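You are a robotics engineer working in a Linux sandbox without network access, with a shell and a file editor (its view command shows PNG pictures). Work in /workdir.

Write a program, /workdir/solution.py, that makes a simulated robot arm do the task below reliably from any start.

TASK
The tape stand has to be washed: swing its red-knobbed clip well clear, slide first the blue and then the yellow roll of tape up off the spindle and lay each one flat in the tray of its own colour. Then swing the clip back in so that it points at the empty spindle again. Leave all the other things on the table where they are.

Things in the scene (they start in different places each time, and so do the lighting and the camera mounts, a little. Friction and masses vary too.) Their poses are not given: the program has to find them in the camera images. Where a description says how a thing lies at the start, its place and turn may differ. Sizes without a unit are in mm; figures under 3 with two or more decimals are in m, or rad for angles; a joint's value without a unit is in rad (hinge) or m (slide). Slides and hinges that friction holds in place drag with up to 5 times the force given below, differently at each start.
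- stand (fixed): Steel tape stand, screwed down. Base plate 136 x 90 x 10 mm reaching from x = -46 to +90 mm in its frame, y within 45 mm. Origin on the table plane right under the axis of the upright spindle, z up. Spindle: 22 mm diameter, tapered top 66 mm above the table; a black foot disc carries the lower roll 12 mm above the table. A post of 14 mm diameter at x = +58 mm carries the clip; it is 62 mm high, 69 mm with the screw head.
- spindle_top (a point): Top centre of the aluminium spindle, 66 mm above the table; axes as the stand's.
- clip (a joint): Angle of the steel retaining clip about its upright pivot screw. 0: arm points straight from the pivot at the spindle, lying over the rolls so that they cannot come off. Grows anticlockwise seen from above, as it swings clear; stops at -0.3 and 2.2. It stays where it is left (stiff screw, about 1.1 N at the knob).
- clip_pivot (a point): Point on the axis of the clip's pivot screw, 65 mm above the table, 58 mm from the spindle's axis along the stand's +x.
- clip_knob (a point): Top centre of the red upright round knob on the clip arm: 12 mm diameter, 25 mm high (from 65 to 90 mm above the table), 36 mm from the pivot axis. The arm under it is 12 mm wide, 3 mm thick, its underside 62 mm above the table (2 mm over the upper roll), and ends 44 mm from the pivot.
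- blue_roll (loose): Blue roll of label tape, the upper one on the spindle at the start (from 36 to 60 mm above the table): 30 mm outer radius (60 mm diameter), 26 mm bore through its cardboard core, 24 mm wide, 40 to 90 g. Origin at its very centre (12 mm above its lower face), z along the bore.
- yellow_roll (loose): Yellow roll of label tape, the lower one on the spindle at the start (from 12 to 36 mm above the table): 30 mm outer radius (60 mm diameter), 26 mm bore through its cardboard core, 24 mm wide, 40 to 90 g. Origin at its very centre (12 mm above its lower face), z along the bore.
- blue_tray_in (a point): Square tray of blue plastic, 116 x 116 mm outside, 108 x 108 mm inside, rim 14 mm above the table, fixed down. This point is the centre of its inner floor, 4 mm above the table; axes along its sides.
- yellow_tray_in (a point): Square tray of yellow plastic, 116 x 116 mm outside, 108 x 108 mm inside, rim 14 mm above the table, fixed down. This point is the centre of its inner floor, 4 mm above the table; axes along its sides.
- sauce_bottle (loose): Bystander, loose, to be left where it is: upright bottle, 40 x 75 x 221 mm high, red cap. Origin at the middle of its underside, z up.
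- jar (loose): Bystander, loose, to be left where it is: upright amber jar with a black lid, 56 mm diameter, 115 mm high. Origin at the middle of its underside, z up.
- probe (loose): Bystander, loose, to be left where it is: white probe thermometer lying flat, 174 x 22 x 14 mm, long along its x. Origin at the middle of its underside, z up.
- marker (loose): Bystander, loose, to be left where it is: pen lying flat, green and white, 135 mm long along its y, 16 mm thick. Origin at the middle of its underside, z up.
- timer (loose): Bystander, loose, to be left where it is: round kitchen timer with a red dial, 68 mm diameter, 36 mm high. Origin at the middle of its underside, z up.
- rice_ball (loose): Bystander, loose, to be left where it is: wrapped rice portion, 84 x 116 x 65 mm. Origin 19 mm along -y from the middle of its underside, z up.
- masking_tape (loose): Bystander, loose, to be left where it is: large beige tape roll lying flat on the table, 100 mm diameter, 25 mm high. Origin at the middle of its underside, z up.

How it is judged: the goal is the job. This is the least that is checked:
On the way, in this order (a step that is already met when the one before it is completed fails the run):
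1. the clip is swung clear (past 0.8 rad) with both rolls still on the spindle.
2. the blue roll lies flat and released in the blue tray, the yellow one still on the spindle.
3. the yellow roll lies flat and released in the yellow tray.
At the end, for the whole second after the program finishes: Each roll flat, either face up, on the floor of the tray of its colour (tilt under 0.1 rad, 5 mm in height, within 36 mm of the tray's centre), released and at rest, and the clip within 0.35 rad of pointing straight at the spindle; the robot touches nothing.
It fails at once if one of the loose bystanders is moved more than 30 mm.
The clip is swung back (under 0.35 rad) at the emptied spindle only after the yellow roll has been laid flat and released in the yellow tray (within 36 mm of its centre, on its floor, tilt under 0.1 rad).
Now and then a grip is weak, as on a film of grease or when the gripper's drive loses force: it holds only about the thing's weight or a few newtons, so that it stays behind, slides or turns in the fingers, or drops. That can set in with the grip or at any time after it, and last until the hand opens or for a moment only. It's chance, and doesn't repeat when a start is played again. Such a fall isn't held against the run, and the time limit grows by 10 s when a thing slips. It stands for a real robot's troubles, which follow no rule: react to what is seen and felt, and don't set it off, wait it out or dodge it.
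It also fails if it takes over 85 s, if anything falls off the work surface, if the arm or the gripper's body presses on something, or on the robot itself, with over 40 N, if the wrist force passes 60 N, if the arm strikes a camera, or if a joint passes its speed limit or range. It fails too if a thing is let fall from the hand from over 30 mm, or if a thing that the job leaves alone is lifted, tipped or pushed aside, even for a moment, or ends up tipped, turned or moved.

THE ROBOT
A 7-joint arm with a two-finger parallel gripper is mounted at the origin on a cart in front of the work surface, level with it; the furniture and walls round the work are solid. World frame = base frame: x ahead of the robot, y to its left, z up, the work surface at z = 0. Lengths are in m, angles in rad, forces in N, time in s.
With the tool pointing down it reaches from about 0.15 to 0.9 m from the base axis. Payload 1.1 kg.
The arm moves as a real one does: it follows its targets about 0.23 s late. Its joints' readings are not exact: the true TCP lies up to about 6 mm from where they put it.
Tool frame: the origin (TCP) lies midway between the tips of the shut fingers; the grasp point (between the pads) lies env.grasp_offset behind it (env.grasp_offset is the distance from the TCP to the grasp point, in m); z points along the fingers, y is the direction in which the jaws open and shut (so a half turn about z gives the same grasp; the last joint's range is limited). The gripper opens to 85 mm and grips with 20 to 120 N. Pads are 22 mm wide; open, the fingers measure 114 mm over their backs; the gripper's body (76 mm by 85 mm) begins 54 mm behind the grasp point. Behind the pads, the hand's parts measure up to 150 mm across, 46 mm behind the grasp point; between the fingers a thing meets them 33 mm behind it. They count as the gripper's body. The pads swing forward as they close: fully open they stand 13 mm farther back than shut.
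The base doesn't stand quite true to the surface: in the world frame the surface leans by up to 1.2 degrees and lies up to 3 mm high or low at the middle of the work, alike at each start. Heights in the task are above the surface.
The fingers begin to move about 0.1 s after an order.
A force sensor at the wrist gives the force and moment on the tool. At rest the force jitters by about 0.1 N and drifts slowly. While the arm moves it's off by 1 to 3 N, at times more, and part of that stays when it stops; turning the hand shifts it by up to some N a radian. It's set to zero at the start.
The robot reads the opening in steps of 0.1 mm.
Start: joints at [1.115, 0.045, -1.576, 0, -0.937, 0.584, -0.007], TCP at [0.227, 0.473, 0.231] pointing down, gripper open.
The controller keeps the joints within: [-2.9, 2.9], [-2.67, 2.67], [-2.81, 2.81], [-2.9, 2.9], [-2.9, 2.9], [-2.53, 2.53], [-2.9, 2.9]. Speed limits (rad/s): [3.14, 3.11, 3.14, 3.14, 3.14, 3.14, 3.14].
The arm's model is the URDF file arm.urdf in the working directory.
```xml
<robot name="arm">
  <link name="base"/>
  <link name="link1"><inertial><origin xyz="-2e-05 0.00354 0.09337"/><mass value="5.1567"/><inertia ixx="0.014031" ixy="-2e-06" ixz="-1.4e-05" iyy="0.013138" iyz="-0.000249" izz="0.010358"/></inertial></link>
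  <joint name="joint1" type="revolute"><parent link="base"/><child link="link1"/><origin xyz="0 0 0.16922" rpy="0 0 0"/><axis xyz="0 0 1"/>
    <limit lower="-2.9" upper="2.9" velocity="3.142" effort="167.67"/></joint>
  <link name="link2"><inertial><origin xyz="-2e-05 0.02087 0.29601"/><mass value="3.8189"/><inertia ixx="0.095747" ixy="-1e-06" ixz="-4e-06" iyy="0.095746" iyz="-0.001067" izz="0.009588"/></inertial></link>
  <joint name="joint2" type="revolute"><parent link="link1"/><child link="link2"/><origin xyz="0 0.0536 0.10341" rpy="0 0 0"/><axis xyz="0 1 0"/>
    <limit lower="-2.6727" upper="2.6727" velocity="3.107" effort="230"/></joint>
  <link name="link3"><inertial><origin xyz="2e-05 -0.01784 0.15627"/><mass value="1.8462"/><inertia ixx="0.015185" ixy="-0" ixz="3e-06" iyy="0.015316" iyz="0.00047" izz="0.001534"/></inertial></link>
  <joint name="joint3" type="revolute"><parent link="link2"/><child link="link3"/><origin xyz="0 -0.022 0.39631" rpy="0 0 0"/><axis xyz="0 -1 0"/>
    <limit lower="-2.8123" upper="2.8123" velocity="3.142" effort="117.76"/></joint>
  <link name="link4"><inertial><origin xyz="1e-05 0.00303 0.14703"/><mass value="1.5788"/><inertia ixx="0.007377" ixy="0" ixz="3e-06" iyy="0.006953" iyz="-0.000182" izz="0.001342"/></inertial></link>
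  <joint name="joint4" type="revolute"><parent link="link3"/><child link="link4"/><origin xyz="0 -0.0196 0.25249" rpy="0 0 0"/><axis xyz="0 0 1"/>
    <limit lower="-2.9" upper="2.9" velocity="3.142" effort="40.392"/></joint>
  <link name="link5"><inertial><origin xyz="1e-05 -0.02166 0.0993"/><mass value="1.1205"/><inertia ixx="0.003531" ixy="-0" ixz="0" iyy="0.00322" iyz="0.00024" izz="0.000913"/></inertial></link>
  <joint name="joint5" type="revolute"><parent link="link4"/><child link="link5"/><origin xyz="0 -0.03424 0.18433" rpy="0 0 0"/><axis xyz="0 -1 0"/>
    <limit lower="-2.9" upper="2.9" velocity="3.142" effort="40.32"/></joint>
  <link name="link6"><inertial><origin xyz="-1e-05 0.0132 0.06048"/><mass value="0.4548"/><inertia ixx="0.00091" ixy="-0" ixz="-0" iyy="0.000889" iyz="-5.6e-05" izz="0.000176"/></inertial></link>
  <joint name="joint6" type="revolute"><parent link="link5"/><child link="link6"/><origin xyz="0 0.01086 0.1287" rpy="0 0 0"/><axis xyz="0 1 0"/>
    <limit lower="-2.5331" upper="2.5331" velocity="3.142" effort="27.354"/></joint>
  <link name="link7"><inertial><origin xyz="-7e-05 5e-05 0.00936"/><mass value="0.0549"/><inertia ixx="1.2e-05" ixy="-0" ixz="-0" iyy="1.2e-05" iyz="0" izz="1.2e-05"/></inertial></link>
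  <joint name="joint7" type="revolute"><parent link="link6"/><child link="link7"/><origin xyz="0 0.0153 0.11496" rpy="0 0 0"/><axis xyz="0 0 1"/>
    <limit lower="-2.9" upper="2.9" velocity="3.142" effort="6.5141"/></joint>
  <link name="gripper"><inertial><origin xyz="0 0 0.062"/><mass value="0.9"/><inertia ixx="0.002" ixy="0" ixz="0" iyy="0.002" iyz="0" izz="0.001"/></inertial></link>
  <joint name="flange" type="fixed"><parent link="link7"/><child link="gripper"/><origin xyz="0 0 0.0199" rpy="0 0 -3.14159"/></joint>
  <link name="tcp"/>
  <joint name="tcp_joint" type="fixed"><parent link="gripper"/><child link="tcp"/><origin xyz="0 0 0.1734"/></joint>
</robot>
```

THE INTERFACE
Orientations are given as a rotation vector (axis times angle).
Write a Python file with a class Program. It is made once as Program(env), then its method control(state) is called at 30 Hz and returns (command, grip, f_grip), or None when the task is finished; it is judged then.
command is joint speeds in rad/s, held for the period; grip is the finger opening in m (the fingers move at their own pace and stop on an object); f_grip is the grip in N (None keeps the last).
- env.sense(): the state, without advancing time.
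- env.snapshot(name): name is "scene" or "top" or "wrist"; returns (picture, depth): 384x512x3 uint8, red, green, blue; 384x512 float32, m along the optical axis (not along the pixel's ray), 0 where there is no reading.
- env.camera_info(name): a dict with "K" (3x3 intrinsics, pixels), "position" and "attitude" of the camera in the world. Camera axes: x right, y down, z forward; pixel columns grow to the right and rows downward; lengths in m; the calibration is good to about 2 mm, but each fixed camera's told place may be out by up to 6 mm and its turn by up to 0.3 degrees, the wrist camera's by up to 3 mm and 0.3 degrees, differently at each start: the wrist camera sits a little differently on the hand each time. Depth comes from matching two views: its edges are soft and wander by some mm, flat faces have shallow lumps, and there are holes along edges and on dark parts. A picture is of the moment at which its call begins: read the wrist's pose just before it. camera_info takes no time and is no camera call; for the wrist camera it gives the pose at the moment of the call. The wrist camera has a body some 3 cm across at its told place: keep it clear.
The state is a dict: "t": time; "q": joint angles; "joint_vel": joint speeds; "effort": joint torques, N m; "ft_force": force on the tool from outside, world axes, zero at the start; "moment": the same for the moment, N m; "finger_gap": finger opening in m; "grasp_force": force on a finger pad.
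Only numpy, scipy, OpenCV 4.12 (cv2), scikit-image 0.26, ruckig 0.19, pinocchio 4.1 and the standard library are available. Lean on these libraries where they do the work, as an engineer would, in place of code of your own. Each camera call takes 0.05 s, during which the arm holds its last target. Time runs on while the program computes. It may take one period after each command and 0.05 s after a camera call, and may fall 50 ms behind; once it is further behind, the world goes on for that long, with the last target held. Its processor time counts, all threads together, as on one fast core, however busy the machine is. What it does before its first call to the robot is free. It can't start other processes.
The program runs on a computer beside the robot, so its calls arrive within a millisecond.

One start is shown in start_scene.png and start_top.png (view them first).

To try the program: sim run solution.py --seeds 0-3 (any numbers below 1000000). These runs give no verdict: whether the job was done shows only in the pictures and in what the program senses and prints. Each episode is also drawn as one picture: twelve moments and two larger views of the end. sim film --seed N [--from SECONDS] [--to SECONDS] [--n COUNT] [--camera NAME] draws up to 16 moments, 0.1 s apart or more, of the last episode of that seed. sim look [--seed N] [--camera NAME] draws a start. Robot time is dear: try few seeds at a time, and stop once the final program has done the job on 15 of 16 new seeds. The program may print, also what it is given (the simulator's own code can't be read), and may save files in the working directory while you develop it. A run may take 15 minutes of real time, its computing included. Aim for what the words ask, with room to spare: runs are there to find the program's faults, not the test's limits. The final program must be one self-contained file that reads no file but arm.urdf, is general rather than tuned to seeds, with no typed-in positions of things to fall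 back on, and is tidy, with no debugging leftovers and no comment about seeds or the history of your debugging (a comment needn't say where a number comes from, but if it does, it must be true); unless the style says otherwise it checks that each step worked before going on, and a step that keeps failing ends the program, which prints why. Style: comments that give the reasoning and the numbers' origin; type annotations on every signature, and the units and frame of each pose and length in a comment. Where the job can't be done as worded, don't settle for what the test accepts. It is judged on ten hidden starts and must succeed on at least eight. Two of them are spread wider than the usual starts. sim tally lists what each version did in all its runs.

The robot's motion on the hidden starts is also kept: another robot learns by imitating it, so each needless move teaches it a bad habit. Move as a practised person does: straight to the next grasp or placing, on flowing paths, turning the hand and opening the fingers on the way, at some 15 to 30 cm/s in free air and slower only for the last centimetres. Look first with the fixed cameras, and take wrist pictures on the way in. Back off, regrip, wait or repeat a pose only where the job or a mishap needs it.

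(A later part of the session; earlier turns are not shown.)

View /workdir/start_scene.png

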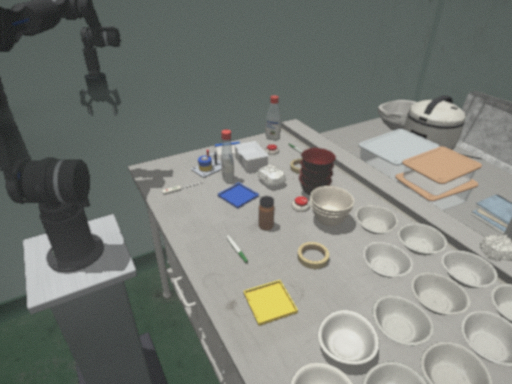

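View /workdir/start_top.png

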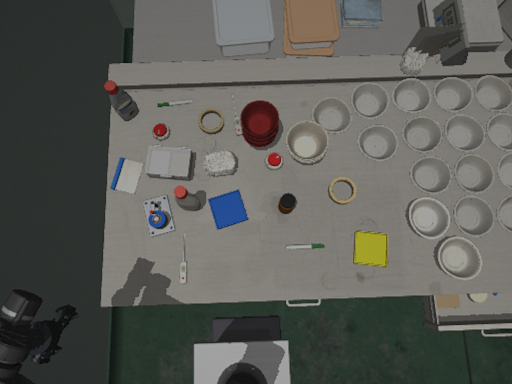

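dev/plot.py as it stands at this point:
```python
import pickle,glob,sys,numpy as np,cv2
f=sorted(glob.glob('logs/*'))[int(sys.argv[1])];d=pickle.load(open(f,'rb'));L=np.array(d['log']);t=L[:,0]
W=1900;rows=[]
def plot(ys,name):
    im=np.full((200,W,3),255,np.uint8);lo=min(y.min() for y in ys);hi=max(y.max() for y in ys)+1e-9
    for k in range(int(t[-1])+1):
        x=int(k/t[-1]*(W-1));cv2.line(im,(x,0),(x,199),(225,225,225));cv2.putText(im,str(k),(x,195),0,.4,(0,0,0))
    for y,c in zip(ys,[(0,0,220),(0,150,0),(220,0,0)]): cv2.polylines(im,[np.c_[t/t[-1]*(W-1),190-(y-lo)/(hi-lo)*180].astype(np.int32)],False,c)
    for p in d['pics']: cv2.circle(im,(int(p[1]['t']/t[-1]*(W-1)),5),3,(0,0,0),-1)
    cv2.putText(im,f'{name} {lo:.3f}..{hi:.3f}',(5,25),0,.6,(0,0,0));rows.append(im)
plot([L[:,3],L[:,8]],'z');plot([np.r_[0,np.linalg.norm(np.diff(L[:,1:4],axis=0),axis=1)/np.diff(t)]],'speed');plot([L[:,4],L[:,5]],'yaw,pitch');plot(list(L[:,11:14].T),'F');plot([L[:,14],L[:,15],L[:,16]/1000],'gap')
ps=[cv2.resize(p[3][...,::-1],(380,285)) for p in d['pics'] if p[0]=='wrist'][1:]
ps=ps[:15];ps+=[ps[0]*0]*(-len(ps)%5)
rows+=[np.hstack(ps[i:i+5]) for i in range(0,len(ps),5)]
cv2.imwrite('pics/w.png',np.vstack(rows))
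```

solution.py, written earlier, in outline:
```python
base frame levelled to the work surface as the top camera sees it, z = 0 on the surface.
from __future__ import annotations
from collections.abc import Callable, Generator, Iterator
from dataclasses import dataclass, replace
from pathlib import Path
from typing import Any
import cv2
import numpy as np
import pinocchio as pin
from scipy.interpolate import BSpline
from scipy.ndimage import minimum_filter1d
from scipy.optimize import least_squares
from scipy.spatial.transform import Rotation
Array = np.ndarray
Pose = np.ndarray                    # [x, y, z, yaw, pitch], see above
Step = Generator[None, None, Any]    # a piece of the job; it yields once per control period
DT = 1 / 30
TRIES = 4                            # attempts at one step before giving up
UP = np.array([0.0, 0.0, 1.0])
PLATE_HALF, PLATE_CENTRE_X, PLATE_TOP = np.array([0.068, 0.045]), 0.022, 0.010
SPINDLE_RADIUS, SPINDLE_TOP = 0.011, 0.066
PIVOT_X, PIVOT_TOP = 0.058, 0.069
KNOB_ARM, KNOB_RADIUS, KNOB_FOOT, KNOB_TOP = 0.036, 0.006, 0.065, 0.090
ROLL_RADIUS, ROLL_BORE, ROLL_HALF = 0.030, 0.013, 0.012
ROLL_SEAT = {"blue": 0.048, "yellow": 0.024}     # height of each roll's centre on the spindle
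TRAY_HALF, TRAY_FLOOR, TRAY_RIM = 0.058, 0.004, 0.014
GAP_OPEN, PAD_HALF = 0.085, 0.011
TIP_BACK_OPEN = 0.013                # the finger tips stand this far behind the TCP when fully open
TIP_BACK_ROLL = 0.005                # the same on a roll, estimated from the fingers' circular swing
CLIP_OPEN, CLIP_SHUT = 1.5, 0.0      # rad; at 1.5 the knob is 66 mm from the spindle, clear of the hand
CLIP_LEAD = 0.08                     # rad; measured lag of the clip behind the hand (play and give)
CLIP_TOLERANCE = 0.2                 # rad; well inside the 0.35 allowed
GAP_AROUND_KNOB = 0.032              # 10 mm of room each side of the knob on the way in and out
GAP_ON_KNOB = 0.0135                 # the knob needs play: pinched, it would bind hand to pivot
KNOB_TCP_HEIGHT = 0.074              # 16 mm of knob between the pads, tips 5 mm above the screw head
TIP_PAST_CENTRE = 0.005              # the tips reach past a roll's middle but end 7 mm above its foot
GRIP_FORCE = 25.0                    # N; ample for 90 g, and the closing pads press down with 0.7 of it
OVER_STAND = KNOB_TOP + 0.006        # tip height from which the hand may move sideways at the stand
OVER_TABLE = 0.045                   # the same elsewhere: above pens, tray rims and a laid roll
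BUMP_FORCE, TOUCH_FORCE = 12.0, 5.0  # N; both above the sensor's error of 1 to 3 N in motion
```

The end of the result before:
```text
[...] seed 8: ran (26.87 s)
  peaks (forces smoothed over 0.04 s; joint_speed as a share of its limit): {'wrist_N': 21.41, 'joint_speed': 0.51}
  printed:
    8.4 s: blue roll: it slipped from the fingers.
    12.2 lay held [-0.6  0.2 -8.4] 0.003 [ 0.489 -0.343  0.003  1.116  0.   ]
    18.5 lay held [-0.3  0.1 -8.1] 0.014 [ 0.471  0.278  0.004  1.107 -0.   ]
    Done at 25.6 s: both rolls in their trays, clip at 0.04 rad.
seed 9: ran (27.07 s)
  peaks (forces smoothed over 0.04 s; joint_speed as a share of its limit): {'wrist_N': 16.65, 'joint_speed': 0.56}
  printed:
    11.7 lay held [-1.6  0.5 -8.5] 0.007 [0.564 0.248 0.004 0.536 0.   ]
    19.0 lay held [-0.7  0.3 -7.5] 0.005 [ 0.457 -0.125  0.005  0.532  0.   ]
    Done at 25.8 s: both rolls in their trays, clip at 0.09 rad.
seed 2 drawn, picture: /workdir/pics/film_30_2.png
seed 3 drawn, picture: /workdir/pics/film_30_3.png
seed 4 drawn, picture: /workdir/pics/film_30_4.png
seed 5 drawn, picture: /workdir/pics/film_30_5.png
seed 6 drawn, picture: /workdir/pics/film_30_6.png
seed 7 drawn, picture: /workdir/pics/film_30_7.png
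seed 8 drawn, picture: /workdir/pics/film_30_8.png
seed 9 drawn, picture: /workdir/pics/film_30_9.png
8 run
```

```bash
cd /workdir; python - <<'E'
import pickle,glob
for i,f in enumerate(sorted(glob.glob('logs/*'))): print(i,pickle.load(open(f,'rb'))['log'][-1][0])
E
for i in 0 1 2 3 4 5 6 7; do python dev/plot.py $i; cp pics/w.png pics/w$i.png; done
```

View /workdir/pics/film_30_5.png

```text
0 21.8
1 25.2833
2 23.6667
3 28.7333
4 26.4333
5 27.2333
6 25.7333
7 25.5333
```

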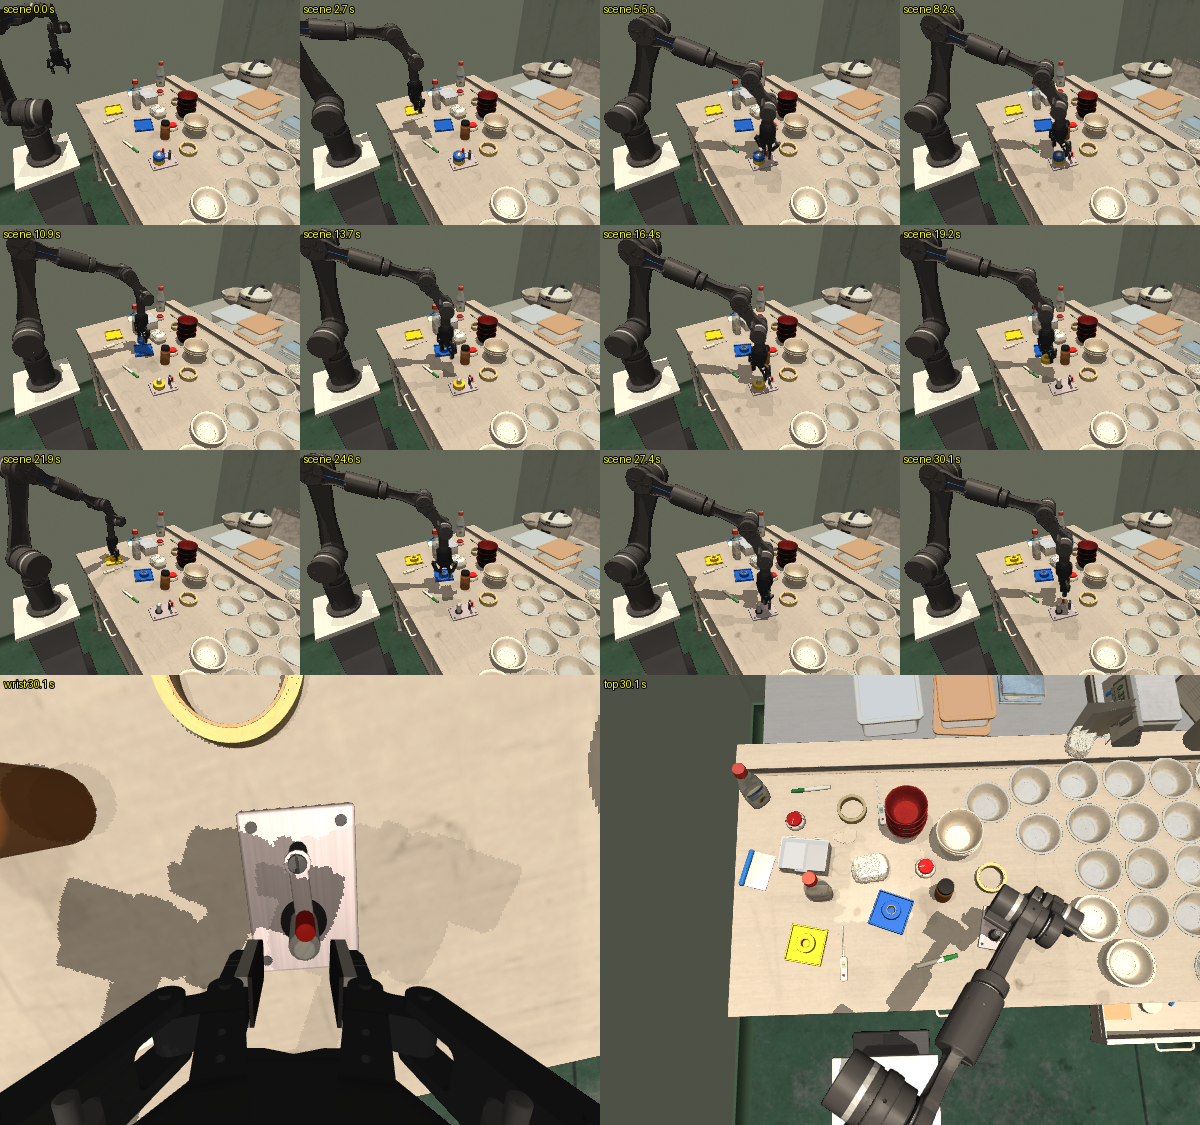

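View /workdir/pics/w3.png

View /workdir/pics/w7.png

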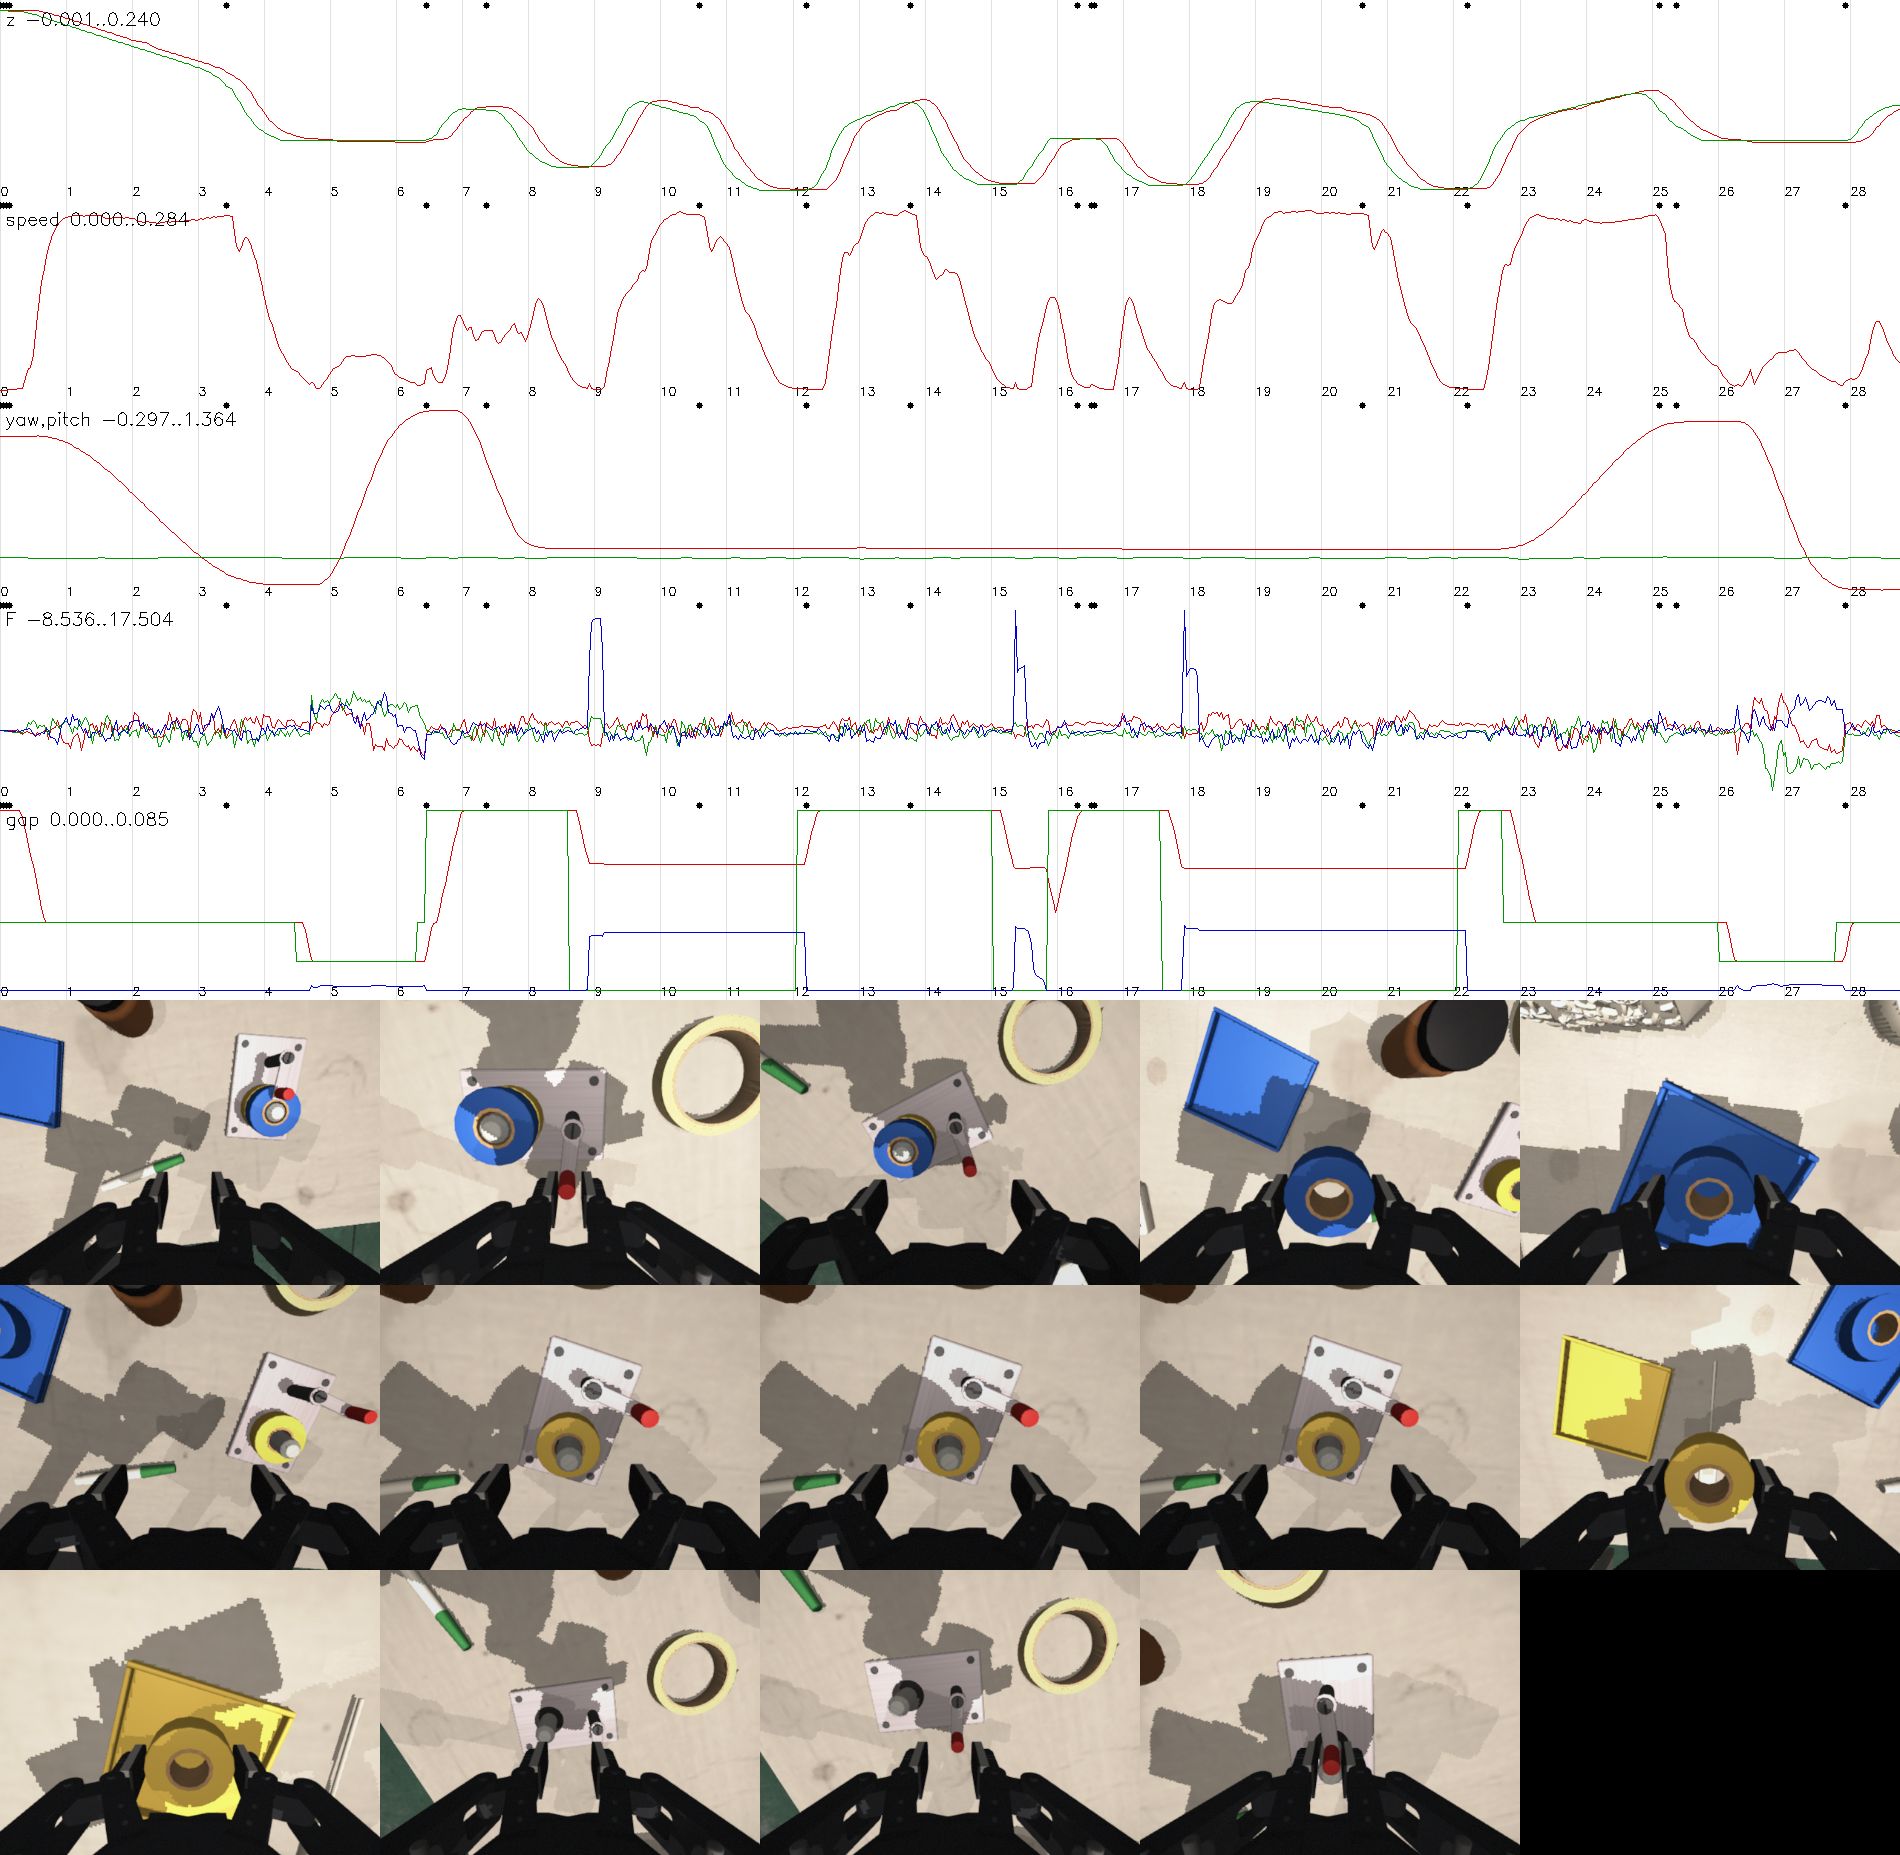

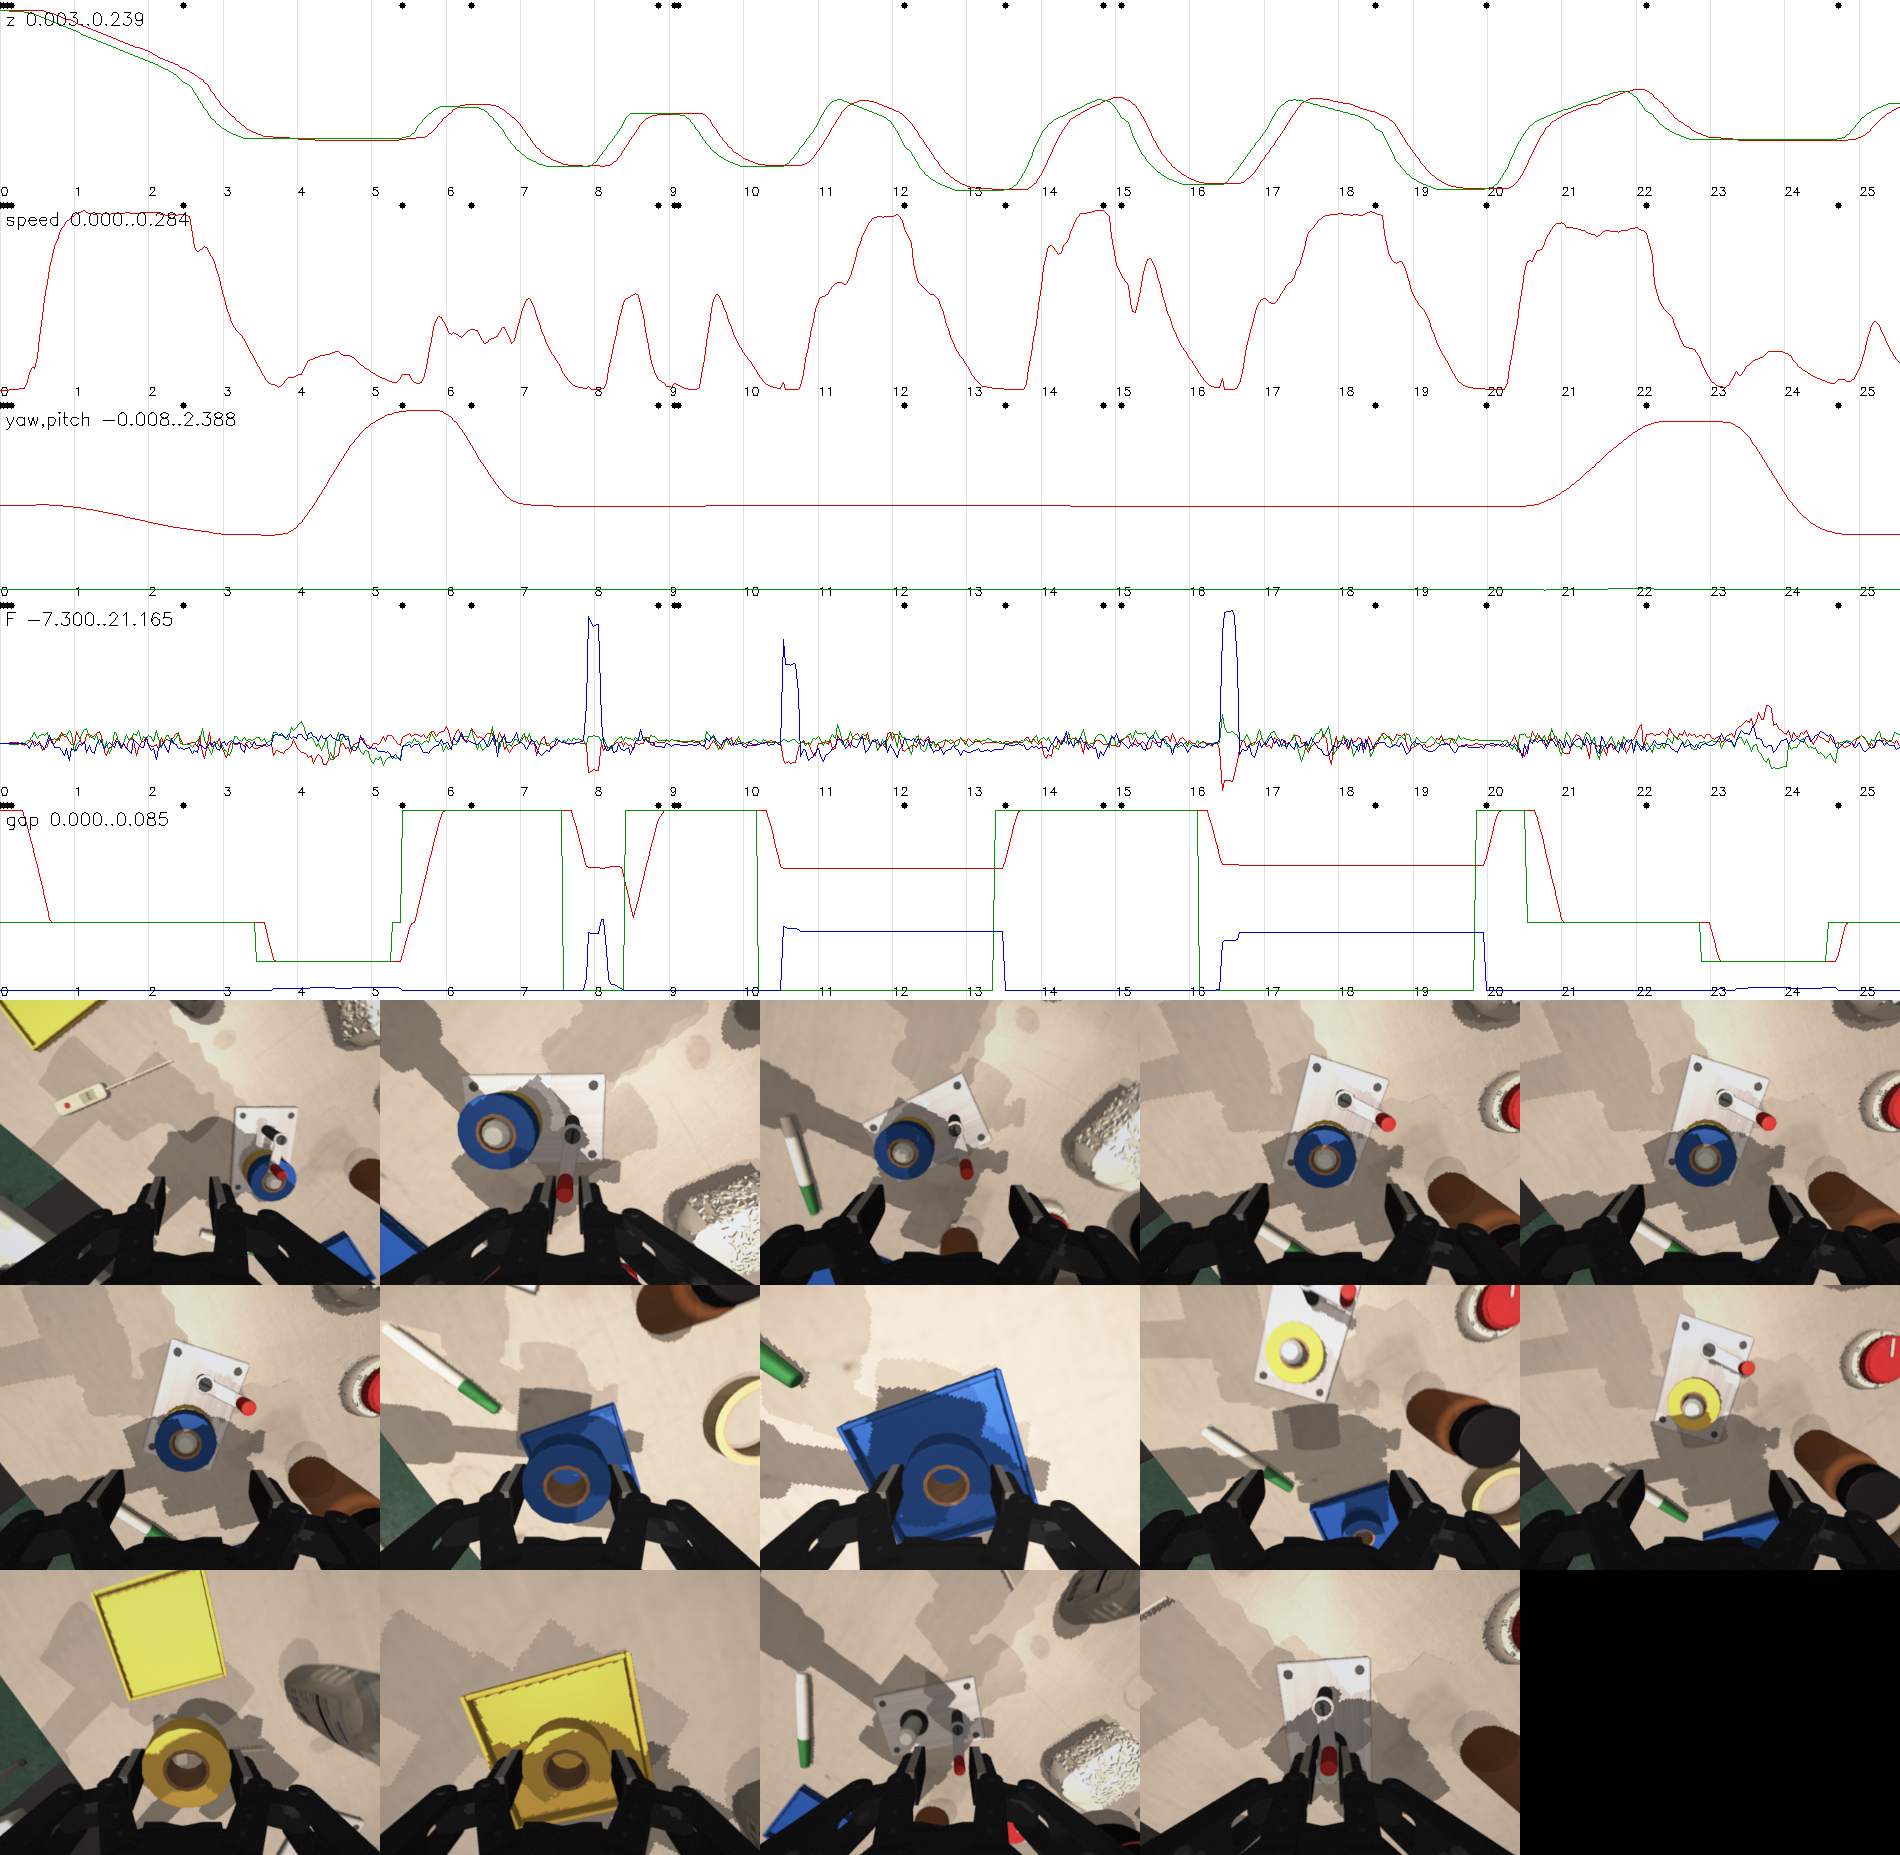

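```bash
cd /workdir; cp -r logs logs_a; cat > dev/t3.py <<'E'
import pickle,glob,numpy as np,cv2,sys,pinocchio as pin
sys.path.insert(0,'.')
import solution as S
np.set_printoptions(precision=0,suppress=True,linewidth=200)
def view(d,p):
    T=pin.SE3(d['table']);ci=p[2];c=T.actInv(pin.SE3(S.Rotation.from_rotvec(ci['attitude']).as_matrix(),ci['position']))
    return S.View(p[3],p[4],ci['K'],c)
if __name__=='__main__':
  for f in sorted(glob.glob('logs_a/*')):
    d=pickle.load(open(f,'rb'));o=d['stand']['origin'];Y=[];B=[];T=[];M=[]
    for p in d['pics'][4:]:
        v=view(d,p);ring=v.near(o,.026)&~v.near(o,.019)
        y=ring&(abs(v.z-o[2]-.036)<.002);b=ring&(abs(v.z-o[2]-.06)<.001)
        if y.sum()>300:Y.append(v.hsv[y])
        if b.sum()>300:B.append(v.hsv[b])
        t=v.in_reach()&(abs(v.z-o[2])<.002)&~v.near(d['trays']['yellow']['origin'],.09)&~v.near(d['trays']['blue']['origin'],.09);T.append(v.hsv[t][::20])
        m=v.in_reach()&(abs(v.z-o[2]-.025)<.004)&~v.near(o,.1)&~v.near(d['trays']['yellow']['origin'],.09)&(v.hsv[...,0]>12)&(v.hsv[...,0]<40)&(v.hsv[...,1]>70)&(v.hsv[...,2]>80);M.append(v.hsv[m])
    print(*[n+str(np.percentile(np.vstack(a),[5,50,95],0).T.ravel()) for n,a in zip('YBTM',(Y,B,T,M)) if len(a) and len(np.vstack(a))])
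E
python dev/t3.py
```

```text
Y[ 26.  28.  30. 135. 144. 150. 216. 235. 238.] B[109. 110. 110. 162. 174. 181. 121. 189. 218.] T[ 14.  15.  18.  18.  27.  29. 120. 192. 233.] M[ 13.  13.  14.  97. 101. 113. 112. 124. 182.]
Y[ 22.  27.  28. 118. 128. 168. 116. 252. 254.] B[109. 109. 110. 172. 179. 187.  83.  95.  98.] T[ 15.  17.  20.  21.  25.  27.  89. 196. 224.] M[ 13.  15.  16.  83. 105. 154.  92. 117. 124.]
Y[ 22.  22.  23. 159. 166. 172. 106. 191. 217.] B[110. 110. 111. 165. 181. 186. 162. 188. 209.] T[ 14.  16.  18.  25.  28.  30.  89. 170. 220.] M[ 14.  19.  20.  87.  91. 118.  86. 187. 210.]
Y[ 21.  22.  30. 140. 165. 169. 144. 149. 243.] B[109. 109. 110. 173. 179. 186. 104. 145. 237.] T[ 15.  17.  19.  28.  38.  40. 117. 205. 234.] M[ 16.  27.  29.  71.  76.  99.  98. 229. 236.]
Y[ 22.  22.  30. 152. 168. 172. 141. 153. 187.] B[110. 110. 111. 185. 192. 199.  99. 118. 185.] T[ 14.  17.  20.  18.  20.  23. 105. 155. 195.] M[ 16.  24.  26.  73.  78.  88. 126. 184. 213.]
Y[ 25.  26.  28. 151. 156. 159. 223. 224. 225.] B[110. 110. 111. 181. 187. 196.  74. 116. 196.] T[ 12.  14.  17.  16.  25.  27. 107. 183. 233.] M[ 15.  21.  23.  74.  84.  91. 141. 229. 243.]
Y[ 21.  23.  24. 145. 150. 153. 138. 200. 202.] B[110. 111. 113. 130. 144. 160.  87. 182. 200.] T[ 14.  16.  18.  24.  26.  29. 104. 164. 204.] M[ 16.  20.  22.  79.  85.  90. 125. 201. 221.]
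Y[ 20.  30.  30. 127. 134. 172. 148. 235. 237.] B[109. 109. 110. 167. 182. 194.  80.  84. 166.] T[ 14.  15.  19.  32.  49.  51. 121. 199. 234.] M[ 13.  22.  27.  72.  90. 131.  87. 221. 246.]
```

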